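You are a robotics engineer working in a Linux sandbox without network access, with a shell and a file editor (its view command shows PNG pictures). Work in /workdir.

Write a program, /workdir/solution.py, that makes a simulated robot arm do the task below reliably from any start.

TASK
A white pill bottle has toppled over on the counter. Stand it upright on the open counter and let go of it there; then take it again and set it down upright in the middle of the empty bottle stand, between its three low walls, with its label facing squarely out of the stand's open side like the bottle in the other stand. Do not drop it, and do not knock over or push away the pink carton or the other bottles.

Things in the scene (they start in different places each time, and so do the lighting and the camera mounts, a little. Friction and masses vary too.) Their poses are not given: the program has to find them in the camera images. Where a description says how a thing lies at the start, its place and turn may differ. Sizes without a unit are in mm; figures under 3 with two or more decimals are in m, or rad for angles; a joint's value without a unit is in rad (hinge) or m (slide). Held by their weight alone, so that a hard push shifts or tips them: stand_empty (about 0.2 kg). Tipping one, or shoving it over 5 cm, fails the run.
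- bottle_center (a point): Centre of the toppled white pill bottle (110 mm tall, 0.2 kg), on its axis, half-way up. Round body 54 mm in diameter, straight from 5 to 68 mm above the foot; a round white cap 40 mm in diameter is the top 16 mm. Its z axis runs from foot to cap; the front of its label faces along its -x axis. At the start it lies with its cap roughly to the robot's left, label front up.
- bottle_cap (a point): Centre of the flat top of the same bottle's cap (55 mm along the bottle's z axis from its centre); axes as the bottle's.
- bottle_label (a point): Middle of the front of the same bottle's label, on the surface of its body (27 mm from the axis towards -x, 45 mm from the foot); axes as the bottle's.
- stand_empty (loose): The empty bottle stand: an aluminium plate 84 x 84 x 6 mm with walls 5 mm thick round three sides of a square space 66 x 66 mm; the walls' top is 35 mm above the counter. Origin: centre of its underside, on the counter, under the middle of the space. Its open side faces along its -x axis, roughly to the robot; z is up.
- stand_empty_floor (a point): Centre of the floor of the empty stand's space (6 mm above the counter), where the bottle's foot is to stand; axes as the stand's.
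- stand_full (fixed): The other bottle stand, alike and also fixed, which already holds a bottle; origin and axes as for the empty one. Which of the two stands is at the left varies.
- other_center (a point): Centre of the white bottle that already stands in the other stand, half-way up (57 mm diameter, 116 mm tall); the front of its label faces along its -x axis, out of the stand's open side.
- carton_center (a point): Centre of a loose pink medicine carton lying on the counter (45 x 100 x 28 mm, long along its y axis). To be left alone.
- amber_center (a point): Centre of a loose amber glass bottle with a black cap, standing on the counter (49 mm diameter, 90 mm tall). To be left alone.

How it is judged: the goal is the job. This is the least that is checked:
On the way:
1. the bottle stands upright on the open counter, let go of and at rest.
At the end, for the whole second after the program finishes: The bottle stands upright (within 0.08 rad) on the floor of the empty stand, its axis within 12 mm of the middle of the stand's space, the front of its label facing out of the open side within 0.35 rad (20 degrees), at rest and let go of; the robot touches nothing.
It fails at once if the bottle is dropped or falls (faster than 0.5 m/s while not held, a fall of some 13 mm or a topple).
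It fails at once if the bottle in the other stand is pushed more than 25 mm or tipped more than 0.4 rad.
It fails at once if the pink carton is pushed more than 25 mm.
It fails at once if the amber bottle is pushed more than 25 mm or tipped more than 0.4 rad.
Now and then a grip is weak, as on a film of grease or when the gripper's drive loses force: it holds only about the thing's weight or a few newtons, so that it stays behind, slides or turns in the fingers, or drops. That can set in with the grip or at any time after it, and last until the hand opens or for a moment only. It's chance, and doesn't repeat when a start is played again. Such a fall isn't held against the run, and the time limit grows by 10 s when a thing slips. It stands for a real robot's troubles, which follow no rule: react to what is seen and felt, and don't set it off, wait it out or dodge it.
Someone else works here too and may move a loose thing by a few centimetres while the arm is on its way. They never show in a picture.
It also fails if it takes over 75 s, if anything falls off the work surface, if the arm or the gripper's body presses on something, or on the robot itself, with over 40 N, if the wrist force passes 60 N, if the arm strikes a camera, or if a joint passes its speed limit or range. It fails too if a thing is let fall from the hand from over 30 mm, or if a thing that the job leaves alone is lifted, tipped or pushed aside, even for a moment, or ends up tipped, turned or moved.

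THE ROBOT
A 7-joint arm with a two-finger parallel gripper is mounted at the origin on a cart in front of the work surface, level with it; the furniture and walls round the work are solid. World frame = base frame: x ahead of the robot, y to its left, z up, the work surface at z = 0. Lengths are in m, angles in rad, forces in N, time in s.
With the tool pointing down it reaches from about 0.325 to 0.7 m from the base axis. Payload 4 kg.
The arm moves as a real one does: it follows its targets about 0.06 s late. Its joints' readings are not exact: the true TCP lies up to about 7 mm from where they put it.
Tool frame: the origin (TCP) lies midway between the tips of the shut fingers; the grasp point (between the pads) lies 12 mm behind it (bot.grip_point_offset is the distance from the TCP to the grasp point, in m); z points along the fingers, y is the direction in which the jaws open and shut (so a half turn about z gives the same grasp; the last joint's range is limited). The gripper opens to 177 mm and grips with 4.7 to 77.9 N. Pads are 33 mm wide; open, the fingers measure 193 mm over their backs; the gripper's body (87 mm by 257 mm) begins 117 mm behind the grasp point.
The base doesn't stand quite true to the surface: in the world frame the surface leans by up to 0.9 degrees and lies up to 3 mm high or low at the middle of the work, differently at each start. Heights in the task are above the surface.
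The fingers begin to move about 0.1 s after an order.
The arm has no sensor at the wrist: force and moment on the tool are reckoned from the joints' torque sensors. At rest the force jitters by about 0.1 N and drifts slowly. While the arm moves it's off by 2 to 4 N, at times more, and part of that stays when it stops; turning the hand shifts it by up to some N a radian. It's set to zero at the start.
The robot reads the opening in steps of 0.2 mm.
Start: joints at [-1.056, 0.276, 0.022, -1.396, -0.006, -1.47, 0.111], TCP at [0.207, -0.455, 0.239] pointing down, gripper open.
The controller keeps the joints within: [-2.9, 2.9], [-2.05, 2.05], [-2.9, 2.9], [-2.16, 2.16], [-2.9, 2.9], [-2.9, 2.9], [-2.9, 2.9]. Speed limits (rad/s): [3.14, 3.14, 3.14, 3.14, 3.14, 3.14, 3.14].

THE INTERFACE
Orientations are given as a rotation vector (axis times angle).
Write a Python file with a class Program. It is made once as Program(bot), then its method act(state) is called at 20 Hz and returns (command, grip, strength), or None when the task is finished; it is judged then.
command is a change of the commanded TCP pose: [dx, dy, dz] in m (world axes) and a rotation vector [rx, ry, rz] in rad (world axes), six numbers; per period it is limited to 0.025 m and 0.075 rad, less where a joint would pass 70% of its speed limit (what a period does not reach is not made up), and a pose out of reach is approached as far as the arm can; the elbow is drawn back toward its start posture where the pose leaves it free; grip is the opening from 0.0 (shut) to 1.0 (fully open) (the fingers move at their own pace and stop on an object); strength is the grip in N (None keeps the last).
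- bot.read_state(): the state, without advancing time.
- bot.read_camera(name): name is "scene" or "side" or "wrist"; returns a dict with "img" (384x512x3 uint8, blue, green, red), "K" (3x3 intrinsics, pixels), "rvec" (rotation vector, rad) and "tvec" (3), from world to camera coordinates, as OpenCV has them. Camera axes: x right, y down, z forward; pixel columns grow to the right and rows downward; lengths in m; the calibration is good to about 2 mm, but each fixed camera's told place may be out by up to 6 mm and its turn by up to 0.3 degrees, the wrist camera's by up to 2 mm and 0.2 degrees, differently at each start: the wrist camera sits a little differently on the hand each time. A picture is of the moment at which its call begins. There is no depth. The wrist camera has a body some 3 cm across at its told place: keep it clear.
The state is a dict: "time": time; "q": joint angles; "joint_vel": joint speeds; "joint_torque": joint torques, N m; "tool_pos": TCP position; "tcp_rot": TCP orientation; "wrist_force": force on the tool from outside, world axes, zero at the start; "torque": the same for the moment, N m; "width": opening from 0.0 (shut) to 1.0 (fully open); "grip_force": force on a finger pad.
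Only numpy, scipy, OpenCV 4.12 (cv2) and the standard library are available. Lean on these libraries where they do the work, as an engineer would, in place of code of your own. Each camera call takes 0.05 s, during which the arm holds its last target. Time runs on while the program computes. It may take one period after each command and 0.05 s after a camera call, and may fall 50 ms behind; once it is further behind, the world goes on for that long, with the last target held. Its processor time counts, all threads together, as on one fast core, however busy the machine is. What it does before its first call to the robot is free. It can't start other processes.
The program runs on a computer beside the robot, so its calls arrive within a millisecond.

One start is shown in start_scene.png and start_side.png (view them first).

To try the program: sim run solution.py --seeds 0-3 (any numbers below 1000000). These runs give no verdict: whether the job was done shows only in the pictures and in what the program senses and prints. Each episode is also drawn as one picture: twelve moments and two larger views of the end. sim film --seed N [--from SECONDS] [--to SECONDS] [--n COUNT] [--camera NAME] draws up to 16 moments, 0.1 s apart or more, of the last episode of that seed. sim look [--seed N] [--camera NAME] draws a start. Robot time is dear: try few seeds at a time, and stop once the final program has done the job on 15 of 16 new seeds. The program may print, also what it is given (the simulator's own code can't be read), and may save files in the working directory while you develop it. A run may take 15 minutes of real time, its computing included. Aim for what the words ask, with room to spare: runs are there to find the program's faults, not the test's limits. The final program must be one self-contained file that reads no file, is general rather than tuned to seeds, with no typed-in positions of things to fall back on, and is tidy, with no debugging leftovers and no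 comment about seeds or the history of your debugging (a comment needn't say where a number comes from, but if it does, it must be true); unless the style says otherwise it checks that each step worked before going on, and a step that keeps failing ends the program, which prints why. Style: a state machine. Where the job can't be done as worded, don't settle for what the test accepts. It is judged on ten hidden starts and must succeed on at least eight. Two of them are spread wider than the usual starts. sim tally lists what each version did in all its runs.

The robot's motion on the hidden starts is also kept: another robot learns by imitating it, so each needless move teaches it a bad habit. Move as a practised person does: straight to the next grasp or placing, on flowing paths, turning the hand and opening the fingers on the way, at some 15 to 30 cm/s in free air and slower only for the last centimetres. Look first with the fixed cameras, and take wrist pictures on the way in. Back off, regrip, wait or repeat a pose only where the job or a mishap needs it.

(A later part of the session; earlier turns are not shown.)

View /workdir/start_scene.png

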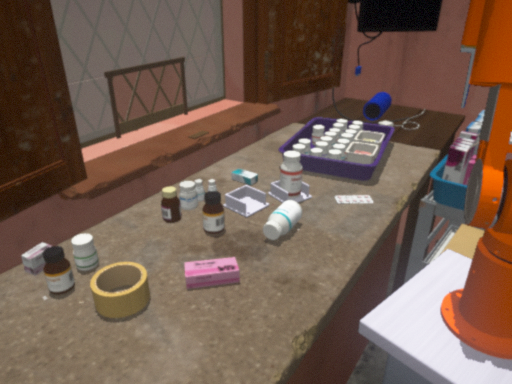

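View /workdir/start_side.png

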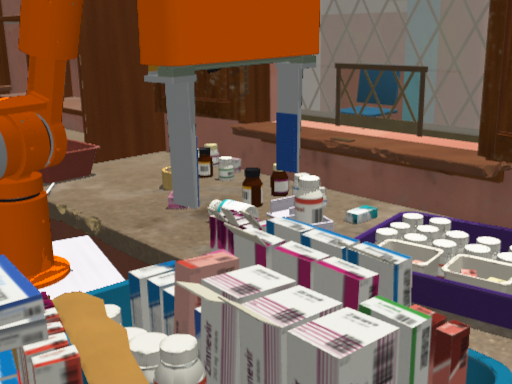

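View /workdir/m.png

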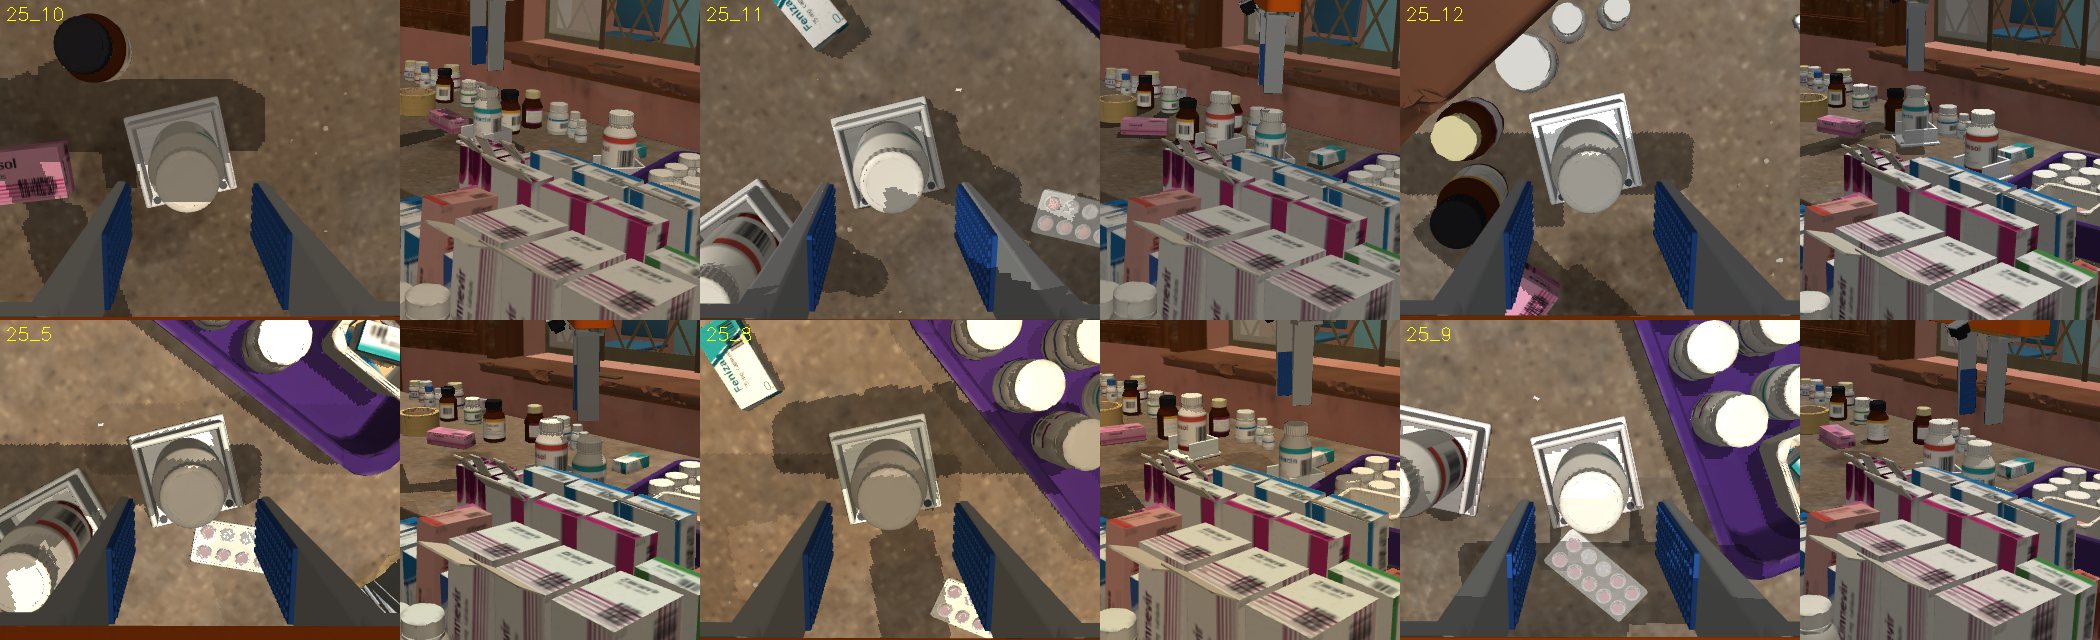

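```bash
cd /workdir; cat > fault.py <<'E'
_P2=Program
class Program(_P2):
    t0=None;over=False
    def dist(s):return np.linalg.norm(s.arm.frame[:2,3]-s.scenery.stand[:2,3])
    def act(s,st):
        if s.t0 is not None and not s.over and SPOOF: st=dict(st,grip_force=35.0)
        return super().act(st)
    def meddle(s,c):
        a=s.arm
        if s.t0 is None and s.held is not None and (COND): s.t0=a.time;s.w=a.width;print('fault at',a.time)
        if s.t0 is not None and not s.over:
            if c[1]>0.1:s.over=True
            elif a.time-s.t0<DUR:return c[0],(s.w+.003)/FULL_OPENING,c[2]
            else:return c[0],c[1],4.7
        return c
E
cat > fr.sh <<'E'
#!/bin/bash
# name seed cond dur spoof
(cat solution.py devtail.py; sed "s/COND/$3/;s/DUR/$4/;s/SPOOF/$5/" fault.py) > dev_$1.py; echo "== $1"; sim run dev_$1.py --seeds $2
E
chmod +x fr.sh
./fr.sh A 13 "s.state==State.STAND_UP and a.target[4]>0" 0.4 True
./fr.sh B 14 "s.state==State.STAND_UP and a.target[4]>0.45" 0.4 False
./fr.sh C 15 "s.state==State.STAND_UP" 0.9 True
./fr.sh D 16 "s.state==State.CARRY and s.dist()<.11" 0.4 True
./fr.sh E 17 "s.state==State.CARRY and s.dist()<.065" 0.4 True
./fr.sh G 18 "s.state==State.CARRY" 0.7 True
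```

```text
== A
seed 13: ran (19.25 s, 0.2 s of it while the program computed)
  peaks (forces smoothed over 0.04 s; joint_speed as a share of its limit): {'wrist_N': 10.68, 'joint_speed': 0.72}; upsets: ['bottle was moved 32 mm at 2.0 s']
  printed:
    fault at 5.8
    6.4 s, STAND_UP: the bottle slid out of the fingers
    data/r_1799220270206244379.pkl SURVEY@0 TAKE_BODY@0.0 STAND_UP@4.8 RELOCATE@6.4 TAKE_BODY@6.95 STAND_UP@8.95 LET_GO@11.6 TAKE_CAP@11.85 CARRY@13.7 WITHDRAW@17.0 DONE@17.9
seed 13 drawn, picture: /workdir/pics/film_26_13.png
1 run
== B
seed 14: ran (22.82 s, 0.27 s of it while the program computed)
  peaks (forces smoothed over 0.04 s; joint_speed as a share of its limit): {'wrist_N': 9.39, 'joint_speed': 0.68}
  printed:
    fault at 6.3417
    6.5 s, STAND_UP: the grip has lost its force
    data/r_1799220310153811978.pkl SURVEY@0 TAKE_BODY@0.0 STAND_UP@4.84 PUT_DOWN@6.49 RELOCATE@6.89 TAKE_BODY@7.52 STAND_UP@11.42 LET_GO@14.07 TAKE_CAP@14.32 CARRY@16.22 WITHDRAW@20.57 DONE@21.47
seed 14 drawn, picture: /workdir/pics/film_27_14.png
1 run
== C
seed 15: ran (20.71 s, 0.16 s of it while the program computed)
  peaks (forces smoothed over 0.04 s; joint_speed as a share of its limit): {'wrist_N': 14.37, 'joint_speed': 0.51}
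  printed:
    fault at 4.5083
    4.9 s, STAND_UP: the bottle slipped in the fingers
    7.2 s, STAND_UP: the grip has lost its force
    11.2 s, STAND_UP: the grip has lost its force
    data/r_1799220369784514474.pkl SURVEY@0 TAKE_BODY@0.0 STAND_UP@4.51 PUT_DOWN@4.91 RELOCATE@5.01 TAKE_BODY@5.41 STAND_UP@6.26 PUT_DOWN@7.21 RELOCATE@8.56 TAKE_BODY@8.96 STAND_UP@9.66 PUT_DOWN@11.16 RELOCATE@12.46 TAKE_CAP@12.86 CARRY@14.71 WITHDRAW@18.46 DONE@19.36
seed 15 drawn, picture: /workdir/pics/film_28_15.png
1 run
== D
seed 16: ran (16.9 s, 0.25 s of it while the program computed)
  peaks (forces smoothed over 0.04 s; joint_speed as a share of its limit): {'wrist_N': 10.67, 'joint_speed': 0.55}; upsets: ['bottle was moved 20 mm at 1.8 s']
  printed:
    fault at 10.55
    10.9 s, CARRY: the bottle slipped in the fingers
    data/r_1799220404054301361.pkl SURVEY@0 TAKE_BODY@0.0 STAND_UP@4.7 LET_GO@7.35 TAKE_CAP@7.6 CARRY@9.5 PUT_DOWN@10.9 RELOCATE@11.0 TAKE_CAP@11.5 CARRY@12.35 WITHDRAW@14.65 DONE@15.55
seed 16 drawn, picture: /workdir/pics/film_29_16.png
1 run
== E
seed 17: ran (21.04 s, 0.24 s of it while the program computed)
  peaks (forces smoothed over 0.04 s; joint_speed as a share of its limit): {'wrist_N': 10.37, 'joint_speed': 0.52}
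  printed:
    fault at 11.5417
    13.3 s, WITHDRAW: the bottle is not seen standing in the stand
    15.6 s, CARRY: the bottle slid out of the fingers
    data/r_1799220457117448588.pkl SURVEY@0 TAKE_BODY@0.0 STAND_UP@4.44 LET_GO@7.19 TAKE_CAP@7.44 CARRY@9.59 WITHDRAW@12.44 RELOCATE@13.34 TAKE_CAP@13.69 CARRY@15.19 RELOCATE@15.64 TAKE_CAP@16.29 CARRY@17.24 WITHDRAW@18.74 DONE@19.69
seed 17 drawn, picture: /workdir/pics/film_30_17.png
1 run
== G
seed 18: ran (18.07 s, 0.22 s of it while the program computed)
  peaks (forces smoothed over 0.04 s; joint_speed as a share of its limit): {'wrist_N': 11.27, 'joint_speed': 0.51}; upsets: ['bottle was moved 35 mm at 1.9 s']
  printed:
    fault at 9.7167
    10.4 s, CARRY: the bottle slipped in the fingers
    data/r_1799220498820465943.pkl SURVEY@0 TAKE_BODY@0.0 STAND_UP@4.52 LET_GO@7.32 TAKE_CAP@7.57 CARRY@9.72 PUT_DOWN@10.42 RELOCATE@10.52 TAKE_CAP@11.17 CARRY@12.97 WITHDRAW@15.82 DONE@16.72
seed 18 drawn, picture: /workdir/pics/film_31_18.png
1 run
```

```bash
cd /workdir; export OMP_NUM_THREADS=1; python3 an.py l 369784 6.0 12.6 | awk '{printf "%s:%s/%s ", $1,$(NF-9),$(NF-7)}'; echo; python3 an.py p 369784 4.4 13; echo; python3 an.py p 457117 10.8 20; python3 an.py l 457117 11.4 16 | awk 'NR%2==0' | cut -c1-160
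```

```text
6.01:80.0/0 6.06:75.6/0 6.11:67.7/0 6.16:58.4/0 6.21:52.1/35 6.26:52.1/35 6.36:52.1/35 6.41:52.1/35 6.46:52.1/35 6.51:52.1/35 6.56:52.1/35 6.61:52.1/35 6.66:52.1/35 6.76:52.1/35 6.81:52.1/35 6.86:52.1/35 6.91:52.1/35 6.96:52.1/35 7.01:52.1/35 7.06:52.1/35 7.11:52.1/35 7.16:52.3/25 7.21:52.3/22 7.26:52.1/35 7.36:52.1/35 7.41:52.1/35 7.46:52.1/35 7.51:52.1/35 7.56:52.1/35 7.61:52.1/35 7.71:52.1/35 7.76:52.1/35 7.81:52.1/35 7.86:52.1/35 7.91:52.1/35 7.96:52.1/35 8.06:52.1/35 8.11:52.1/35 8.16:52.1/35 8.21:52.1/35 8.26:52.1/35 8.31:52.1/35 8.41:52.1/35 8.46:52.1/35 8.51:52.1/35 8.56:52.1/35 8.61:52.1/35 8.66:52.1/35 8.71:56.4/0 8.76:64.4/0 8.81:72.7/0 8.91:77.3/0 8.96:77.8/0 9.06:78.0/0 9.11:78.0/0 9.16:79.3/0 9.21:79.7/0 9.26:79.9/0 9.31:80.0/0 9.36:80.0/0 9.41:80.0/0 9.46:75.6/0 9.51:67.7/0 9.56:58.4/0 9.61:52.1/35 9.66:52.1/35 9.76:52.1/35 9.81:52.1/35 9.86:52.1/35 9.91:52.1/35 9.96:52.1/35 10.01:52.1/35 10.06:52.1/35 10.16:52.1/35 10.21:52.1/35 10.26:52.1/35 10.31:52.1/35 10.36:52.1/35 10.41:52.1/35 10.46:52.1/35 10.51:52.1/35 10.56:52.1/35 10.61:52.1/35 10.66:52.1/35 10.71:52.1/35 10.81:52.1/35 10.86:52.1/35 10.91:52.1/35 10.96:52.1/35 11.01:52.1/35 11.06:52.1/35 11.11:52.1/35 11.16:52.3/21 11.21:52.3/17 11.31:52.1/35 11.36:52.1/35 11.41:52.1/35 11.46:52.1/35 11.51:52.1/35 11.56:52.1/35 11.66:52.1/35 11.71:52.1/35 11.76:52.1/35 11.81:52.1/35 11.86:52.1/35 11.91:52.1/35 12.01:52.1/35 12.06:52.1/35 12.11:52.1/35 12.16:52.1/35 12.21:52.1/35 12.26:52.1/35 12.36:52.1/35 12.41:52.1/35 12.46:52.1/35 12.51:52.1/35 12.56:52.1/35 
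4.51 TAKE_BODY [533.8 -60.4  21.7] 76.4 0.97 0.00 0.51  | [ 532.6 -157.8    0.4] -6.1 0.00 0.01 0.05
4.91 STAND_UP  [535.6 -58.1  22. ] 76.6 0.97 0.00 0.55 slip 6.9 | [ 532.6 -157.8    0.4] -6.1 1.00 0.00 0.08
5.01 PUT_DOWN  [536.5 -59.6  22.4] 76.3 0.99 0.00 0.66  | [ 532.6 -157.8    0.4] -6.1 0.88 0.00 0.18
5.26 RELOCATE  [534.6 -58.3  22.3] 76.1 0.99 0.00 0.85  | [ 532.6 -157.8    0.4] -6.1 0.70 0.00 0.29
5.41 RELOCATE  [534.8 -58.2  22.3] 76.1 1.00 0.00 0.85  | [ 532.8 -161.3   -0.7] -7.5 0.69 0.00 0.31
6.26 TAKE_BODY [532.2 -57.8  21.8] 75.5 1.00 0.00 0.52  | [ 532.8 -161.3   -0.7] -7.5 0.00 0.00 0.05
6.66 STAND_UP  [533.  -54.7  25.5] 75.7 0.97 0.00 0.52 slip 0.4 | [ 532.8 -161.3   -0.7] -7.5 0.00 0.00 0.05
7.26 PUT_DOWN  [535.7 -52.1  28.1] 75.0 1.00 0.00 0.72 slip 5.7 | [ 532.8 -161.3   -0.7] -7.5 0.00 0.00 0.00
7.61 PUT_DOWN  [534.5 -52.5  27.7] 75.2 1.00 0.00 0.72 slip 0.4 | [ 532.8 -161.3   -0.7] -7.5 0.00 1.00 0.02
7.96 PUT_DOWN  [533.4 -53.1  26.7] 75.6 0.99 0.00 0.60 slip 0.8 | [ 532.8 -161.3   -0.7] -7.5 0.85 0.00 0.13
8.31 PUT_DOWN  [532.9 -54.7  23.2] 75.9 0.97 0.00 0.57 slip 0.8 | [ 532.8 -161.3   -0.7] -7.5 0.00 0.00 0.07
8.81 RELOCATE  [533.3 -61.3  21.8] 75.8 0.99 0.00 0.81  | [ 532.8 -161.3   -0.7] -7.5 0.71 0.00 0.26
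8.96 RELOCATE  [533.7 -61.4  21.8] 75.8 0.99 0.00 0.82  | [ 532.8 -161.3   -0.7] -7.5 0.64 0.02 0.23
9.66 TAKE_BODY [531.3 -61.2  21.8] 75.1 0.95 0.00 0.54  | [ 532.8 -161.3   -0.7] -7.5 0.00 0.00 0.04
10.06 STAND_UP  [530.9 -60.2  29.9] 75.3 0.97 0.00 0.53 slip 0.4 | [ 532.8 -161.3   -0.7] -7.5 0.00 0.00 0.02
10.71 STAND_UP  [533.4 -53.6  32.7] 75.1 0.99 0.00 0.70 slip 0.2 | [ 532.8 -161.3   -0.7] -7.5 0.00 0.00 0.00
11.21 PUT_DOWN  [539.7 -42.1  25.3] 88.3 0.99 0.00 0.69 slip 2.9 | [ 532.8 -161.3   -0.7] -7.5 0.00 0.00 0.00
11.56 PUT_DOWN  [542.1 -25.2  15. ] 88.9 0.99 0.00 0.71 slip 6.7 | [ 532.8 -161.3   -0.7] -7.5 0.00 0.00 0.00
11.91 PUT_DOWN  [542.1 -17.2   1.8] 87.5 0.97 0.00 0.71 slip 0.2 | [ 532.8 -161.3   -0.7] -7.5 0.00 0.00 0.00
12.26 PUT_DOWN  [545.3  -9.8  -3.8] 87.3 0.97 0.00 0.71 slip 0.2 | [ 532.8 -161.3   -0.7] -7.5 0.00 0.00 0.00
12.71 RELOCATE  [547.4  -5.4  -5.1] 87.8 0.92 0.00 1.00  | [ 532.8 -161.3   -0.7] -7.5 0.00 0.00 0.00
12.86 RELOCATE  [547.5  -5.6  -5. ] 88.8 0.92 0.00 1.00  | [ 532.8 -161.3   -0.7] -7.5 0.00 0.00 0.00

10.99 CARRY     [502.6 -42.4  13.2] 21.2 0.77 0.00 0.60 slip 2.6 | [590.3 -54.3  -0.9] 4.2 0.98 0.00 1.00
11.34 CARRY     [517.2 -58.5  14.3] 4.8 0.76 0.00 0.59 slip 3.9 | [590.2 -54.4  -0.5] 4.2 1.00 0.00 1.00
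11.69 CARRY     [543.6 -54.9   8.6] 3.9 1.00 0.00 0.29 slip 8.7 | [590.1 -54.3  -0.3] 4.2 0.99 0.00 0.88
12.04 CARRY     [574.7 -55.2  11.4] 3.9 0.00 0.00 0.25 slip 0.0 | [589.8 -54.3   0.1] 4.1 0.98 0.00 0.65
13.34 WITHDRAW  [592.1 -55.6  12.4] 4.1 0.69 0.00 0.48  | [589.8 -54.3   0.1] 4.1 0.71 0.02 0.62
13.54 RELOCATE  [563.9 -52.6   6. ] 4.1 1.00 0.00 0.51  | [589.8 -54.3   0.1] 4.1 0.90 0.00 0.84
13.69 RELOCATE  [563.9 -52.6   6. ] 4.1 1.00 0.00 0.51  | [590.  -53.9   0.4] 4.2 0.94 0.00 0.84
14.54 TAKE_CAP  [563.6 -52.6   5.7] 4.1 1.00 0.00 0.53  | [589.9 -54.2   0.3] 4.2 0.99 0.00 0.84
15.19 TAKE_CAP  [563.6 -52.6   5.7] 4.1 1.00 0.00 0.21  | [589.9 -54.2   0.3] 4.2 0.98 0.00 0.75
15.54 CARRY     [559.4 -53.4  14.4] 4.1 1.00 0.00 0.20 slip 6.4 | [590.  -54.1   0.1] 4.2 0.99 0.01 0.80
16.14 RELOCATE  [565.8 -56.    5.8] 4.1 1.00 0.00 0.52  | [590.  -54.1   0.1] 4.2 0.99 0.00 0.86
16.29 RELOCATE  [565.9 -56.    5.8] 4.1 1.00 0.00 0.52  | [590.  -54.2  -0.1] 4.4 0.99 0.00 0.86
17.24 TAKE_CAP  [565.9 -56.    5.8] 4.1 1.00 0.00 0.22  | [590.  -54.2  -0.1] 4.4 0.99 0.00 0.73
17.59 CARRY     [559.4 -55.5  12. ] 4.1 1.00 0.00 0.22 slip 0.9 | [589.9 -54.1   0.1] 4.0 1.00 0.01 0.81
19.69 WITHDRAW  [590.8 -54.7   5.8] 3.8 0.79 0.00 0.55  | [589.9 -54.1   0.1] 4.0 0.79 0.01 0.62
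11.49 CARRY     [533.9 -57.8 116.6  -8.2   0.1] err [-12.4  -1.8  -0.4] F [-3.2 -0.2 -1. ] j [-2.6  0.3  0.4] w 39.5 g 35 cpu 1 q4,7 -1.54 0.07 v 0.3
11.59 CARRY     [543.8 -57.1 116.9  -8.2   0.1] err [-11.3  -0.9  -0.7] F [-0.4  0.  -2.4] j [-0.3  0.3 -1.1] w 39.5 g 35 cpu 0 q4,7 -1.51 0.08 v 0.3
11.69 CARRY     [553.8 -56.3 117.2  -8.2   0.1] err [-10.    0.7  -0.5] F [-0.7  3.3  3.9] j [-0.1  3.7  5.2] w 41.3 g 35 cpu 17 q4,7 -1.48 0.08 v 0.3
11.84 CARRY     [563.7 -55.7 118.   -8.2   0.3] err [-11.   -0.5  -0.9] F [ 0.5 -1.8  0.9] j [ 1.2 -1.7  2.2] w 42.4 g 35 cpu 0 q4,7 -1.45 0.09 v 0.3
11.94 CARRY     [573.  -55.1 120.   -8.1   1. ] err [-9.4 -0.6 -2.2] F [-0.7 -0.2  2.1] j [-0.2 -0.5  3.1] w 42.4 g 35 cpu 1 q4,7 -1.42 0.09 v 0.2
12.04 CARRY     [580.6 -54.8 122.   -8.1   1.8] err [-7.4 -0.8 -2.5] F [ 0.8 -1.2  1.3] j [ 1.1  0.4 -0. ] w 42.4 g 35 cpu 16 q4,7 -1.41 0.10 v 0.1
12.19 CARRY     [584.7 -54.6 122.1  -8.1   2.4] err [-7.2 -0.3 -1.2] F [-2.3 -1.  -1.1] j [-2.5 -0.1 -2.4] w 34.9 g 35 cpu 1 q4,7 -1.40 0.10 v 0.1
12.29 CARRY     [585.9 -54.6 119.9  -8.1   2.6] err [-2.9 -0.1  1. ] F [-0.8 -0.   1.1] j [-1.2  0.7 -0.3] w 34.9 g 35 cpu 0 q4,7 -1.40 0.11 v 0.1
12.39 CARRY     [585.9 -54.6 117.   -8.1   2.6] err [ 0.8 -0.3  3.8] F [-1.3  0.6  2.5] j [-1.   1.6  1.6] w 35.1 g 35 cpu 0 q4,7 -1.40 0.11 v 0.1
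12.49 WITHDRAW  [585.9 -54.6 120.4  -8.1   2.6] err [ 1.7 -1.4 -0.2] F [-3.3  2.1 12.4] j [-2.2  2.3 11.7] w 33.0 g 30 cpu 0 q4,7 -1.40 0.11 v 0.0
12.59 WITHDRAW  [585.9 -54.6 120.4  -8.1   2.6] err [ 1.2 -0.8 -1.1] F [ 0.2 -1.   0.1] j [ 0.6 -1.3 -0.9] w 37.3 g 0 cpu 0 q4,7 -1.40 0.11 v 0.1
12.69 WITHDRAW  [585.9 -54.6 120.6  -8.1   2.6] err [ 1.4 -0.3 -1.6] F [-1.4 -0.9  0.8] j [ 1.  -1.8 -4.5] w 54.5 g 0 cpu 0 q4,7 -1.40 0.12 v 0.0
12.79 WITHDRAW  [585.9 -54.6 123.4  -8.1   2.6] err [ 0.3 -0.3 -4.6] F [-1.  -0.5  0.1] j [ 1.8 -1.4 -8.6] w 62.8 g 0 cpu 1 q4,7 -1.41 0.12 v 0.0
12.89 WITHDRAW  [585.9 -54.6 132.4  -8.1   2.6] err [ -1.5  -0.3 -11.5] F [ 0.5  0.1 -0.1] j [ 1.6  0.9 -1.7] w 63.9 g 0 cpu 0 q4,7 -1.41 0.12 v 0.2
12.99 WITHDRAW  [585.9 -54.6 147.5  -8.1   2.6] err [ -2.8  -0.3 -18.2] F [ 1.2 -1.  -1.4] j [ 2.4 -0.4 -2.1] w 64.1 g 0 cpu 0 q4,7 -1.39 0.12 v 0.3
13.09 WITHDRAW  [585.9 -54.6 163.8  -8.1   2.6] err [ -1.9  -0.4 -18.3] F [-0.6  1.9  0.4] j [-0.3  2.1  0.4] w 64.1 g 0 cpu 0 q4,7 -1.37 0.13 v 0.4
13.19 WITHDRAW  [585.9 -54.6 175.1  -8.1   2.6] err [ -1.4  -0.5 -12.8] F [-1.6  1.4  2.5] j [-2.4  1.8  3.3] w 64.1 g 0 cpu 0 q4,7 -1.34 0.13 v 0.3
13.29 WITHDRAW  [585.9 -54.6 179.7  -8.1   2.6] err [-1.  -0.5 -5.6] F [ 1.  -0.4  1.7] j [ 1.1 -1.   2.1] w 64.1 g 0 cpu 0 q4,7 -1.32 0.13 v 0.2
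13.44 RELOCATE  [585.9 -54.6 179.7  -8.1   2.6] err [-0.9 -0.4 -0.7] F [-0.6 -1.2  0.9] j [-0.5 -2.  -0.7] w 64.1 g 0 cpu 0 q4,7 -1.31 0.13 v 0.0
13.54 RELOCATE  [585.9 -54.6 179.7  -8.1   2.6] err [-0.7 -0.3 -0.8] F [-1.  -0.6  1.6] j [-1.6  0.1 -0.5] w 68.3 g 0 cpu 16 q4,7 -1.31 0.14 v 0.0
13.69 TAKE_CAP  [585.9 -54.6 179.6  -8.1   2.6] err [-0.4 -0.3 -0.5] F [-0.6 -0.7  0.3] j [-1.2 -0.1 -1. ] w 77.5 g 0 cpu 20 q4,7 -1.31 0.14 v 0.0
13.84 TAKE_CAP  [585.4 -54.5 178.2  -8.1   2.6] err [ 0.4 -0.4  1.4] F [-1.3 -0.4 -0.7] j [-0.6  0.1 -1.9] w 78.0 g 0 cpu 0 q4,7 -1.31 0.14 v 0.0
13.94 TAKE_CAP  [583.9 -54.4 173.4  -8.1   2.4] err [ 1.5 -0.5  5.5] F [-2.  -0.   0.6] j [-1.2  0.5 -0.3] w 80.4 g 0 cpu 0 q4,7 -1.31 0.14 v 0.1
14.04 TAKE_CAP  [581.4 -54.2 165.3  -8.1   2.1] err [ 2.5 -0.6  9. ] F [-0.6 -0.5  0.6] j [0.7 0.1 0.5] w 81.9 g 0 cpu 0 q4,7 -1.33 0.14 v 0.2
14.14 TAKE_CAP  [578.4 -53.9 155.9  -8.1   1.7] err [ 2.9 -0.6 11.6] F [-0.3 -1.   1.7] j [ 1.  -0.4  1.6] w 82.1 g 0 cpu 0 q4,7 -1.34 0.14 v 0.2
14.24 TAKE_CAP  [575.4 -53.6 146.4  -8.1   1.4] err [ 2.8 -0.8 11.5] F [-0.3 -0.5  1.2] j [ 0.7 -0.2  0.6] w 82.1 g 0 cpu 0 q4,7 -1.36 0.14 v 0.2
14.34 TAKE_CAP  [572.4 -53.4 136.8  -8.1   1. ] err [ 2.6 -0.9 10.6] F [1.6 0.2 0.4] j [ 2.  -0.  -0.7] w 82.1 g 0 cpu 0 q4,7 -1.38 0.14 v 0.2
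14.44 TAKE_CAP  [569.4 -53.1 127.3  -8.1   0.7] err [ 2.6 -1.1  9.9] F [-0.5 -0.4  1.3] j [-0.5  0.3 -0.1] w 82.1 g 0 cpu 0 q4,7 -1.40 0.14 v 0.2
14.54 TAKE_CAP  [566.6 -52.9 118.7  -8.1   0.3] err [ 2.3 -1.2  8.6] F [ 0.1 -3.   0.8] j [-0.3 -2.8 -0.6] w 82.1 g 0 cpu 21 q4,7 -1.42 0.14 v 0.2
14.69 TAKE_CAP  [564.7 -52.7 112.7  -8.1   0.1] err [ 2.7 -1.   6.1] F [1.7 2.3 2.6] j [1.3 2.  1.2] w 82.1 g 0 cpu 1 q4,7 -1.44 0.14 v 0.2
14.79 TAKE_CAP  [563.8 -52.6 110.2  -8.1   0. ] err [ 1.2 -0.6  2.1] F [-0.3  0.5 -1.5] j [-0.5  0.8 -2.9] w 82.1 g 0 cpu 0 q4,7 -1.45 0.14 v 0.1
14.89 TAKE_CAP  [563.6 -52.6 109.7  -8.1   0. ] err [ 0.1 -0.3 -0.1] F [-1.3  2.4  0.5] j [-2.1  2.6 -1.5] w 69.9 g 0 cpu 0 q4,7 -1.45 0.14 v 0.0
14.99 TAKE_CAP  [563.6 -52.6 109.7  -8.1   0. ] err [-0.1  0.  -0.7] F [-0.8  0.7  1.3] j [-2.  -0.4  0.3] w 60.4 g 0 cpu 0 q4,7 -1.45 0.14 v 0.0
15.09 TAKE_CAP  [563.6 -52.6 109.7  -8.1   0. ] err [-0.3  0.4 -1. ] F [0.3 0.7 1.1] j [ 0.7 -0.6  0.8] w 42.4 g 0 cpu 1 q4,7 -1.45 0.14 v 0.0
15.19 CARRY     [563.6 -52.6 109.9  -8.1   0. ] err [-0.1  0.3 -1.2] F [0.8 1.2 3.2] j [1.9 0.1 2.6] w 39.7 g 35 cpu 19 q4,7 -1.46 0.14 v 0.0
15.34 CARRY     [563.6 -52.6 112.6  -8.1   0. ] err [-0.1 -0.  -4.1] F [0.6 1.  1.1] j [1.2 0.3 0.1] w 39.8 g 13 cpu 1 q4,7 -1.46 0.14 v 0.0
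15.44 CARRY     [563.6 -52.7 121.5  -8.1   0. ] err [ -1.8  -0.1 -12.6] F [-0.4 -0.6 -2.9] j [-0.9 -1.5 -4.6] w 40.0 g 9 cpu 2 q4,7 -1.46 0.15 v 0.2
15.54 CARRY     [564.4 -53.3 134.7  -8.2   0. ] err [ -4.2   0.3 -17.4] F [0.1 1.9 0.2] j [-0.6  0.8 -2.5] w 39.5 g 9 cpu 15 q4,7 -1.44 0.15 v 0.3
15.69 RELOCATE  [564.4 -53.3 134.7  -8.2   0. ] err [-1.6 -0.1 -2.8] F [-0.8 -0.7  1.9] j [-1.2 -1.2  1. ] w 5.9 g 0 cpu 0 q4,7 -1.42 0.15 v 0.2
15.79 RELOCATE  [564.4 -53.3 134.7  -8.2   0. ] err [-1.  -0.5 -0.8] F [-1.1  0.9  1.2] j [-1.   1.2  1.4] w 6.4 g 0 cpu 0 q4,7 -1.42 0.15 v 0.0
15.89 RELOCATE  [564.4 -53.3 134.7  -8.2   0. ] err [-0.3 -0.3 -0.8] F [-1.3  0.4  1.7] j [-1.   0.9  1.3] w 23.7 g 0 cpu 0 q4,7 -1.42 0.15 v 0.0
15.99 RELOCATE  [564.4 -53.3 134.7  -8.2   0. ] err [-0.  -0.3 -0.7] F [-2.9 -0.4  3.2] j [-2.  -0.3  1.7] w 43.3 g 0 cpu 0 q4,7 -1.42 0.15 v 0.0
```

```bash
cd /workdir; python3 an.py l 369784 7.0 7.4 | cut -c1-170; python3 an.py l 369784 11.0 11.4 | cut -c1-170; python3 an.py p 369784 6.2 13 >/dev/null; cp m.png mc.png; python3 an.py p 498820 9.5 13; python3 an.py p 310153 5.5 12
```

```text
7.01 STAND_UP  [547.5  -8.9  56.9  76.1 -12.6] err [ 0.1 -0.7 -5.3] F [-3.3 -1.2  0.9] j [-0.3 -1.3  2.8] w 52.1 g 35 cpu 0 q4,7 -1.54 -0.88 v 0.8
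7.06 STAND_UP  [547.5  -9.   58.9  76.1  -9.6] err [ 0.1 -0.9 -4.6] F [-2.4 -0.9 -0.1] j [ 0.3 -0.9  1.8] w 52.1 g 35 cpu 1 q4,7 -1.56 -0.92 v 0.9
7.11 STAND_UP  [547.6  -9.1  60.5  76.1  -6.6] err [ 0.  -1.1 -3.9] F [-3.4 -1.8 -0.9] j [-1.1 -0.9  0.6] w 52.1 g 35 cpu 0 q4,7 -1.57 -0.97 v 1.0
7.16 STAND_UP  [547.6  -9.2  62.   76.1  -3.6] err [-0.  -1.2 -3.4] F [-0.6 -3.2 -1.4] j [ 2.  -2.3 -0.5] w 52.3 g 25 cpu 0 q4,7 -1.58 -1.02 v 1.0
7.21 PUT_DOWN  [547.6  -9.2  62.   76.1  -3.6] err [-0.  -1.5 -1.7] F [-3.1 -2.3 -0. ] j [-0.5 -1.3  0.5] w 52.3 g 22 cpu 0 q4,7 -1.59 -1.07 v 1.1
7.26 PUT_DOWN  [547.6  -9.2  62.   76.1  -3.7] err [-0.1 -4.6  0.1] F [-3.   3.1 -2.4] j [-0.6  4.1 -2.1] w 52.1 g 35 cpu 19 q4,7 -1.60 -1.11 v 0.4
7.36 PUT_DOWN  [547.6  -9.2  61.8  76.1  -3.9] err [-2.  -9.7  0.7] F [-2.9 -1.9 -1.7] j [ 0.  -0.9 -1.4] w 52.1 g 35 cpu 0 q4,7 -1.60 -1.12 v 0.2
11.01 STAND_UP  [547.3 -12.3  68.2  75.8  20.5] err [-2.9 -1.4 -0.5] F [-2.8 -3.6 -1.6] j [-0.3 -1.5 -0.5] w 52.1 g 35 cpu 0 q4,7 -1.63 -1.51 v 1.2
11.06 STAND_UP  [547.4 -12.4  68.5  75.8  23.5] err [-2.2 -2.8  0.6] F [-3.1  0.4 -1.6] j [-0.2  2.5 -0.1] w 52.1 g 35 cpu 0 q4,7 -1.63 -1.57 v 1.2
11.11 STAND_UP  [547.4 -12.5  68.7  75.8  26.5] err [-0.8 -4.   1.9] F [-1.9 -2.6  0.3] j [ 1.4 -0.7  1.8] w 52.1 g 35 cpu 0 q4,7 -1.63 -1.63 v 1.2
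11.16 PUT_DOWN  [547.4 -12.5  68.7  75.8  26.5] err [ 0.4 -4.5  2.4] F [-2.7 -1.5 -0.9] j [0.7 1.4 0.1] w 52.3 g 21 cpu 0 q4,7 -1.63 -1.69 v 1.2
11.21 PUT_DOWN  [547.4 -12.5  68.7  75.8  26.5] err [ 0.1 -6.7  2.1] F [1.2 8.2 1.5] j [ 4.2 11.1  3.1] w 52.3 g 17 cpu 16 q4,7 -1.63 -1.74 v 0.6
11.31 PUT_DOWN  [547.4 -12.5  68.5  75.8  26.8] err [ -1.1 -10.9   1.3] F [-0.3 -1.9 -0.7] j [ 2.7 -0.8  0.9] w 52.1 g 35 cpu 0 q4,7 -1.63 -1.75 v 0.1
11.36 PUT_DOWN  [547.4 -12.5  68.2  75.8  27.5] err [-0.9 -6.2  1.8] F [-2.8 -4.1 -3.8] j [ 0.1 -1.6 -2.9] w 52.1 g 35 cpu 1 q4,7 -1.63 -1.75 v 0.1
9.72 TAKE_CAP  [469.7  65.7   1.9] 91.2 0.97 0.00 0.60  | [595.7 -39.4  -0.9] 2.7 0.97 0.00 0.61
10.07 CARRY     [469.2  66.6   5.8] 90.8 0.83 0.00 0.65 slip 3.6 | [595.1 -41.4  -0.3] 3.0 0.97 0.01 0.61
10.42 CARRY     [469.2  66.6   5.8] 90.8 0.23 0.35 0.74 slip 10.0 | [595.1 -41.4  -0.3] 3.0 0.99 0.00 1.00
10.52 PUT_DOWN  [481.1  40.4  17.1] 71.4 0.35 0.27 0.78  | [595.1 -41.4  -0.3] 3.0 0.99 0.00 1.00
10.87 RELOCATE  [471.3  56.4   3.6] 71.4 0.72 0.00 0.86  | [595.1 -41.4  -0.3] 3.0 0.99 0.00 1.00
11.02 RELOCATE  [470.4  59.3   2.6] 71.4 0.79 0.00 0.89  | [595.1 -41.4  -0.3] 3.0 0.99 0.00 0.94
11.17 RELOCATE  [470.4  59.4   2.6] 71.4 0.79 0.00 0.89  | [593.8 -40.5  -0.1] 2.6 0.99 0.00 0.94
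11.52 TAKE_CAP  [470.3  59.3   2.7] 71.4 0.79 0.00 1.00  | [593.9 -40.4   0.6] 2.5 0.98 0.00 0.91
11.87 TAKE_CAP  [470.5  59.9   2.8] 71.4 0.84 0.00 1.00  | [593.7 -39.5   0.4] 2.6 0.98 0.00 0.90
12.22 TAKE_CAP  [470.8  60.    2.5] 71.4 0.90 0.00 1.00  | [593.8 -40.1  -0.1] 2.8 0.98 0.00 0.90
12.97 TAKE_CAP  [471.9  59.5   3.7] 71.4 1.00 0.00 0.58  | [593.8 -40.1  -0.1] 2.8 0.97 0.00 0.86
5.89 STAND_UP  [477.4  51.4  35.5] 115.6 1.00 0.00 0.62 slip 1.6 | [ 542.8 -158.9   -0.6] 8.5 0.00 0.00 0.00
6.54 PUT_DOWN  [463.6  61.2  12.8] 110.9 0.87 0.00 0.71 slip 16.6 | [ 542.8 -158.9   -0.6] 8.5 0.00 0.00 0.00
6.89 PUT_DOWN  [460.1  74.8  10.5] 110.7 0.00 0.53 0.71  | [ 542.8 -158.9   -0.6] 8.5 0.00 0.00 0.00
7.29 RELOCATE  [461.6  95.8  25.5] 83.2 0.72 0.00 1.00  | [ 542.8 -158.9   -0.6] 8.5 0.00 0.00 0.00
7.52 RELOCATE  [461.6  95.8  25.6] 83.2 0.78 0.00 1.00  | [ 542.8 -158.9   -0.6] 8.5 0.00 0.00 0.00
8.12 TAKE_BODY [462.   96.   25.7] 83.2 0.77 0.00 1.00  | [ 542.8 -158.9   -0.6] 8.5 0.00 0.00 0.00
8.47 TAKE_BODY [462.3  96.3  26.1] 83.2 0.90 0.00 1.00  | [ 542.8 -158.9   -0.6] 8.5 0.00 0.00 0.00
8.82 TAKE_BODY [462.3  98.2  26.2] 83.4 0.97 0.00 1.00  | [ 542.8 -158.9   -0.6] 8.5 0.00 0.00 0.00
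9.17 TAKE_BODY [461.4 100.3  26.9] 83.4 1.00 0.00 1.00  | [ 542.8 -158.9   -0.6] 8.5 0.00 0.00 0.00
9.52 TAKE_BODY [460.4 101.5  26.5] 83.5 1.00 0.00 1.00  | [ 542.8 -158.9   -0.6] 8.5 0.00 0.00 0.00
9.87 TAKE_BODY [459.7 101.4  25.2] 83.4 0.94 0.00 1.00  | [ 542.8 -158.9   -0.6] 8.5 0.00 0.00 0.00
10.22 TAKE_BODY [459.4 101.   24.4] 83.4 0.89 0.00 1.00  | [ 542.8 -158.9   -0.6] 8.5 0.00 0.00 0.00
10.57 TAKE_BODY [459.3 100.9  24.4] 83.3 0.87 0.00 1.00  | [ 542.8 -158.9   -0.6] 8.5 0.00 0.00 0.00
11.42 TAKE_BODY [459.5 100.5  24.5] 83.2 0.88 0.00 0.71  | [ 542.8 -158.9   -0.6] 8.5 0.00 0.00 0.00
11.82 STAND_UP  [458.7 104.4  29.3] 83.2 0.99 0.00 0.70 slip 1.2 | [ 542.8 -158.9   -0.6] 8.5 0.00 0.00 0.00
```

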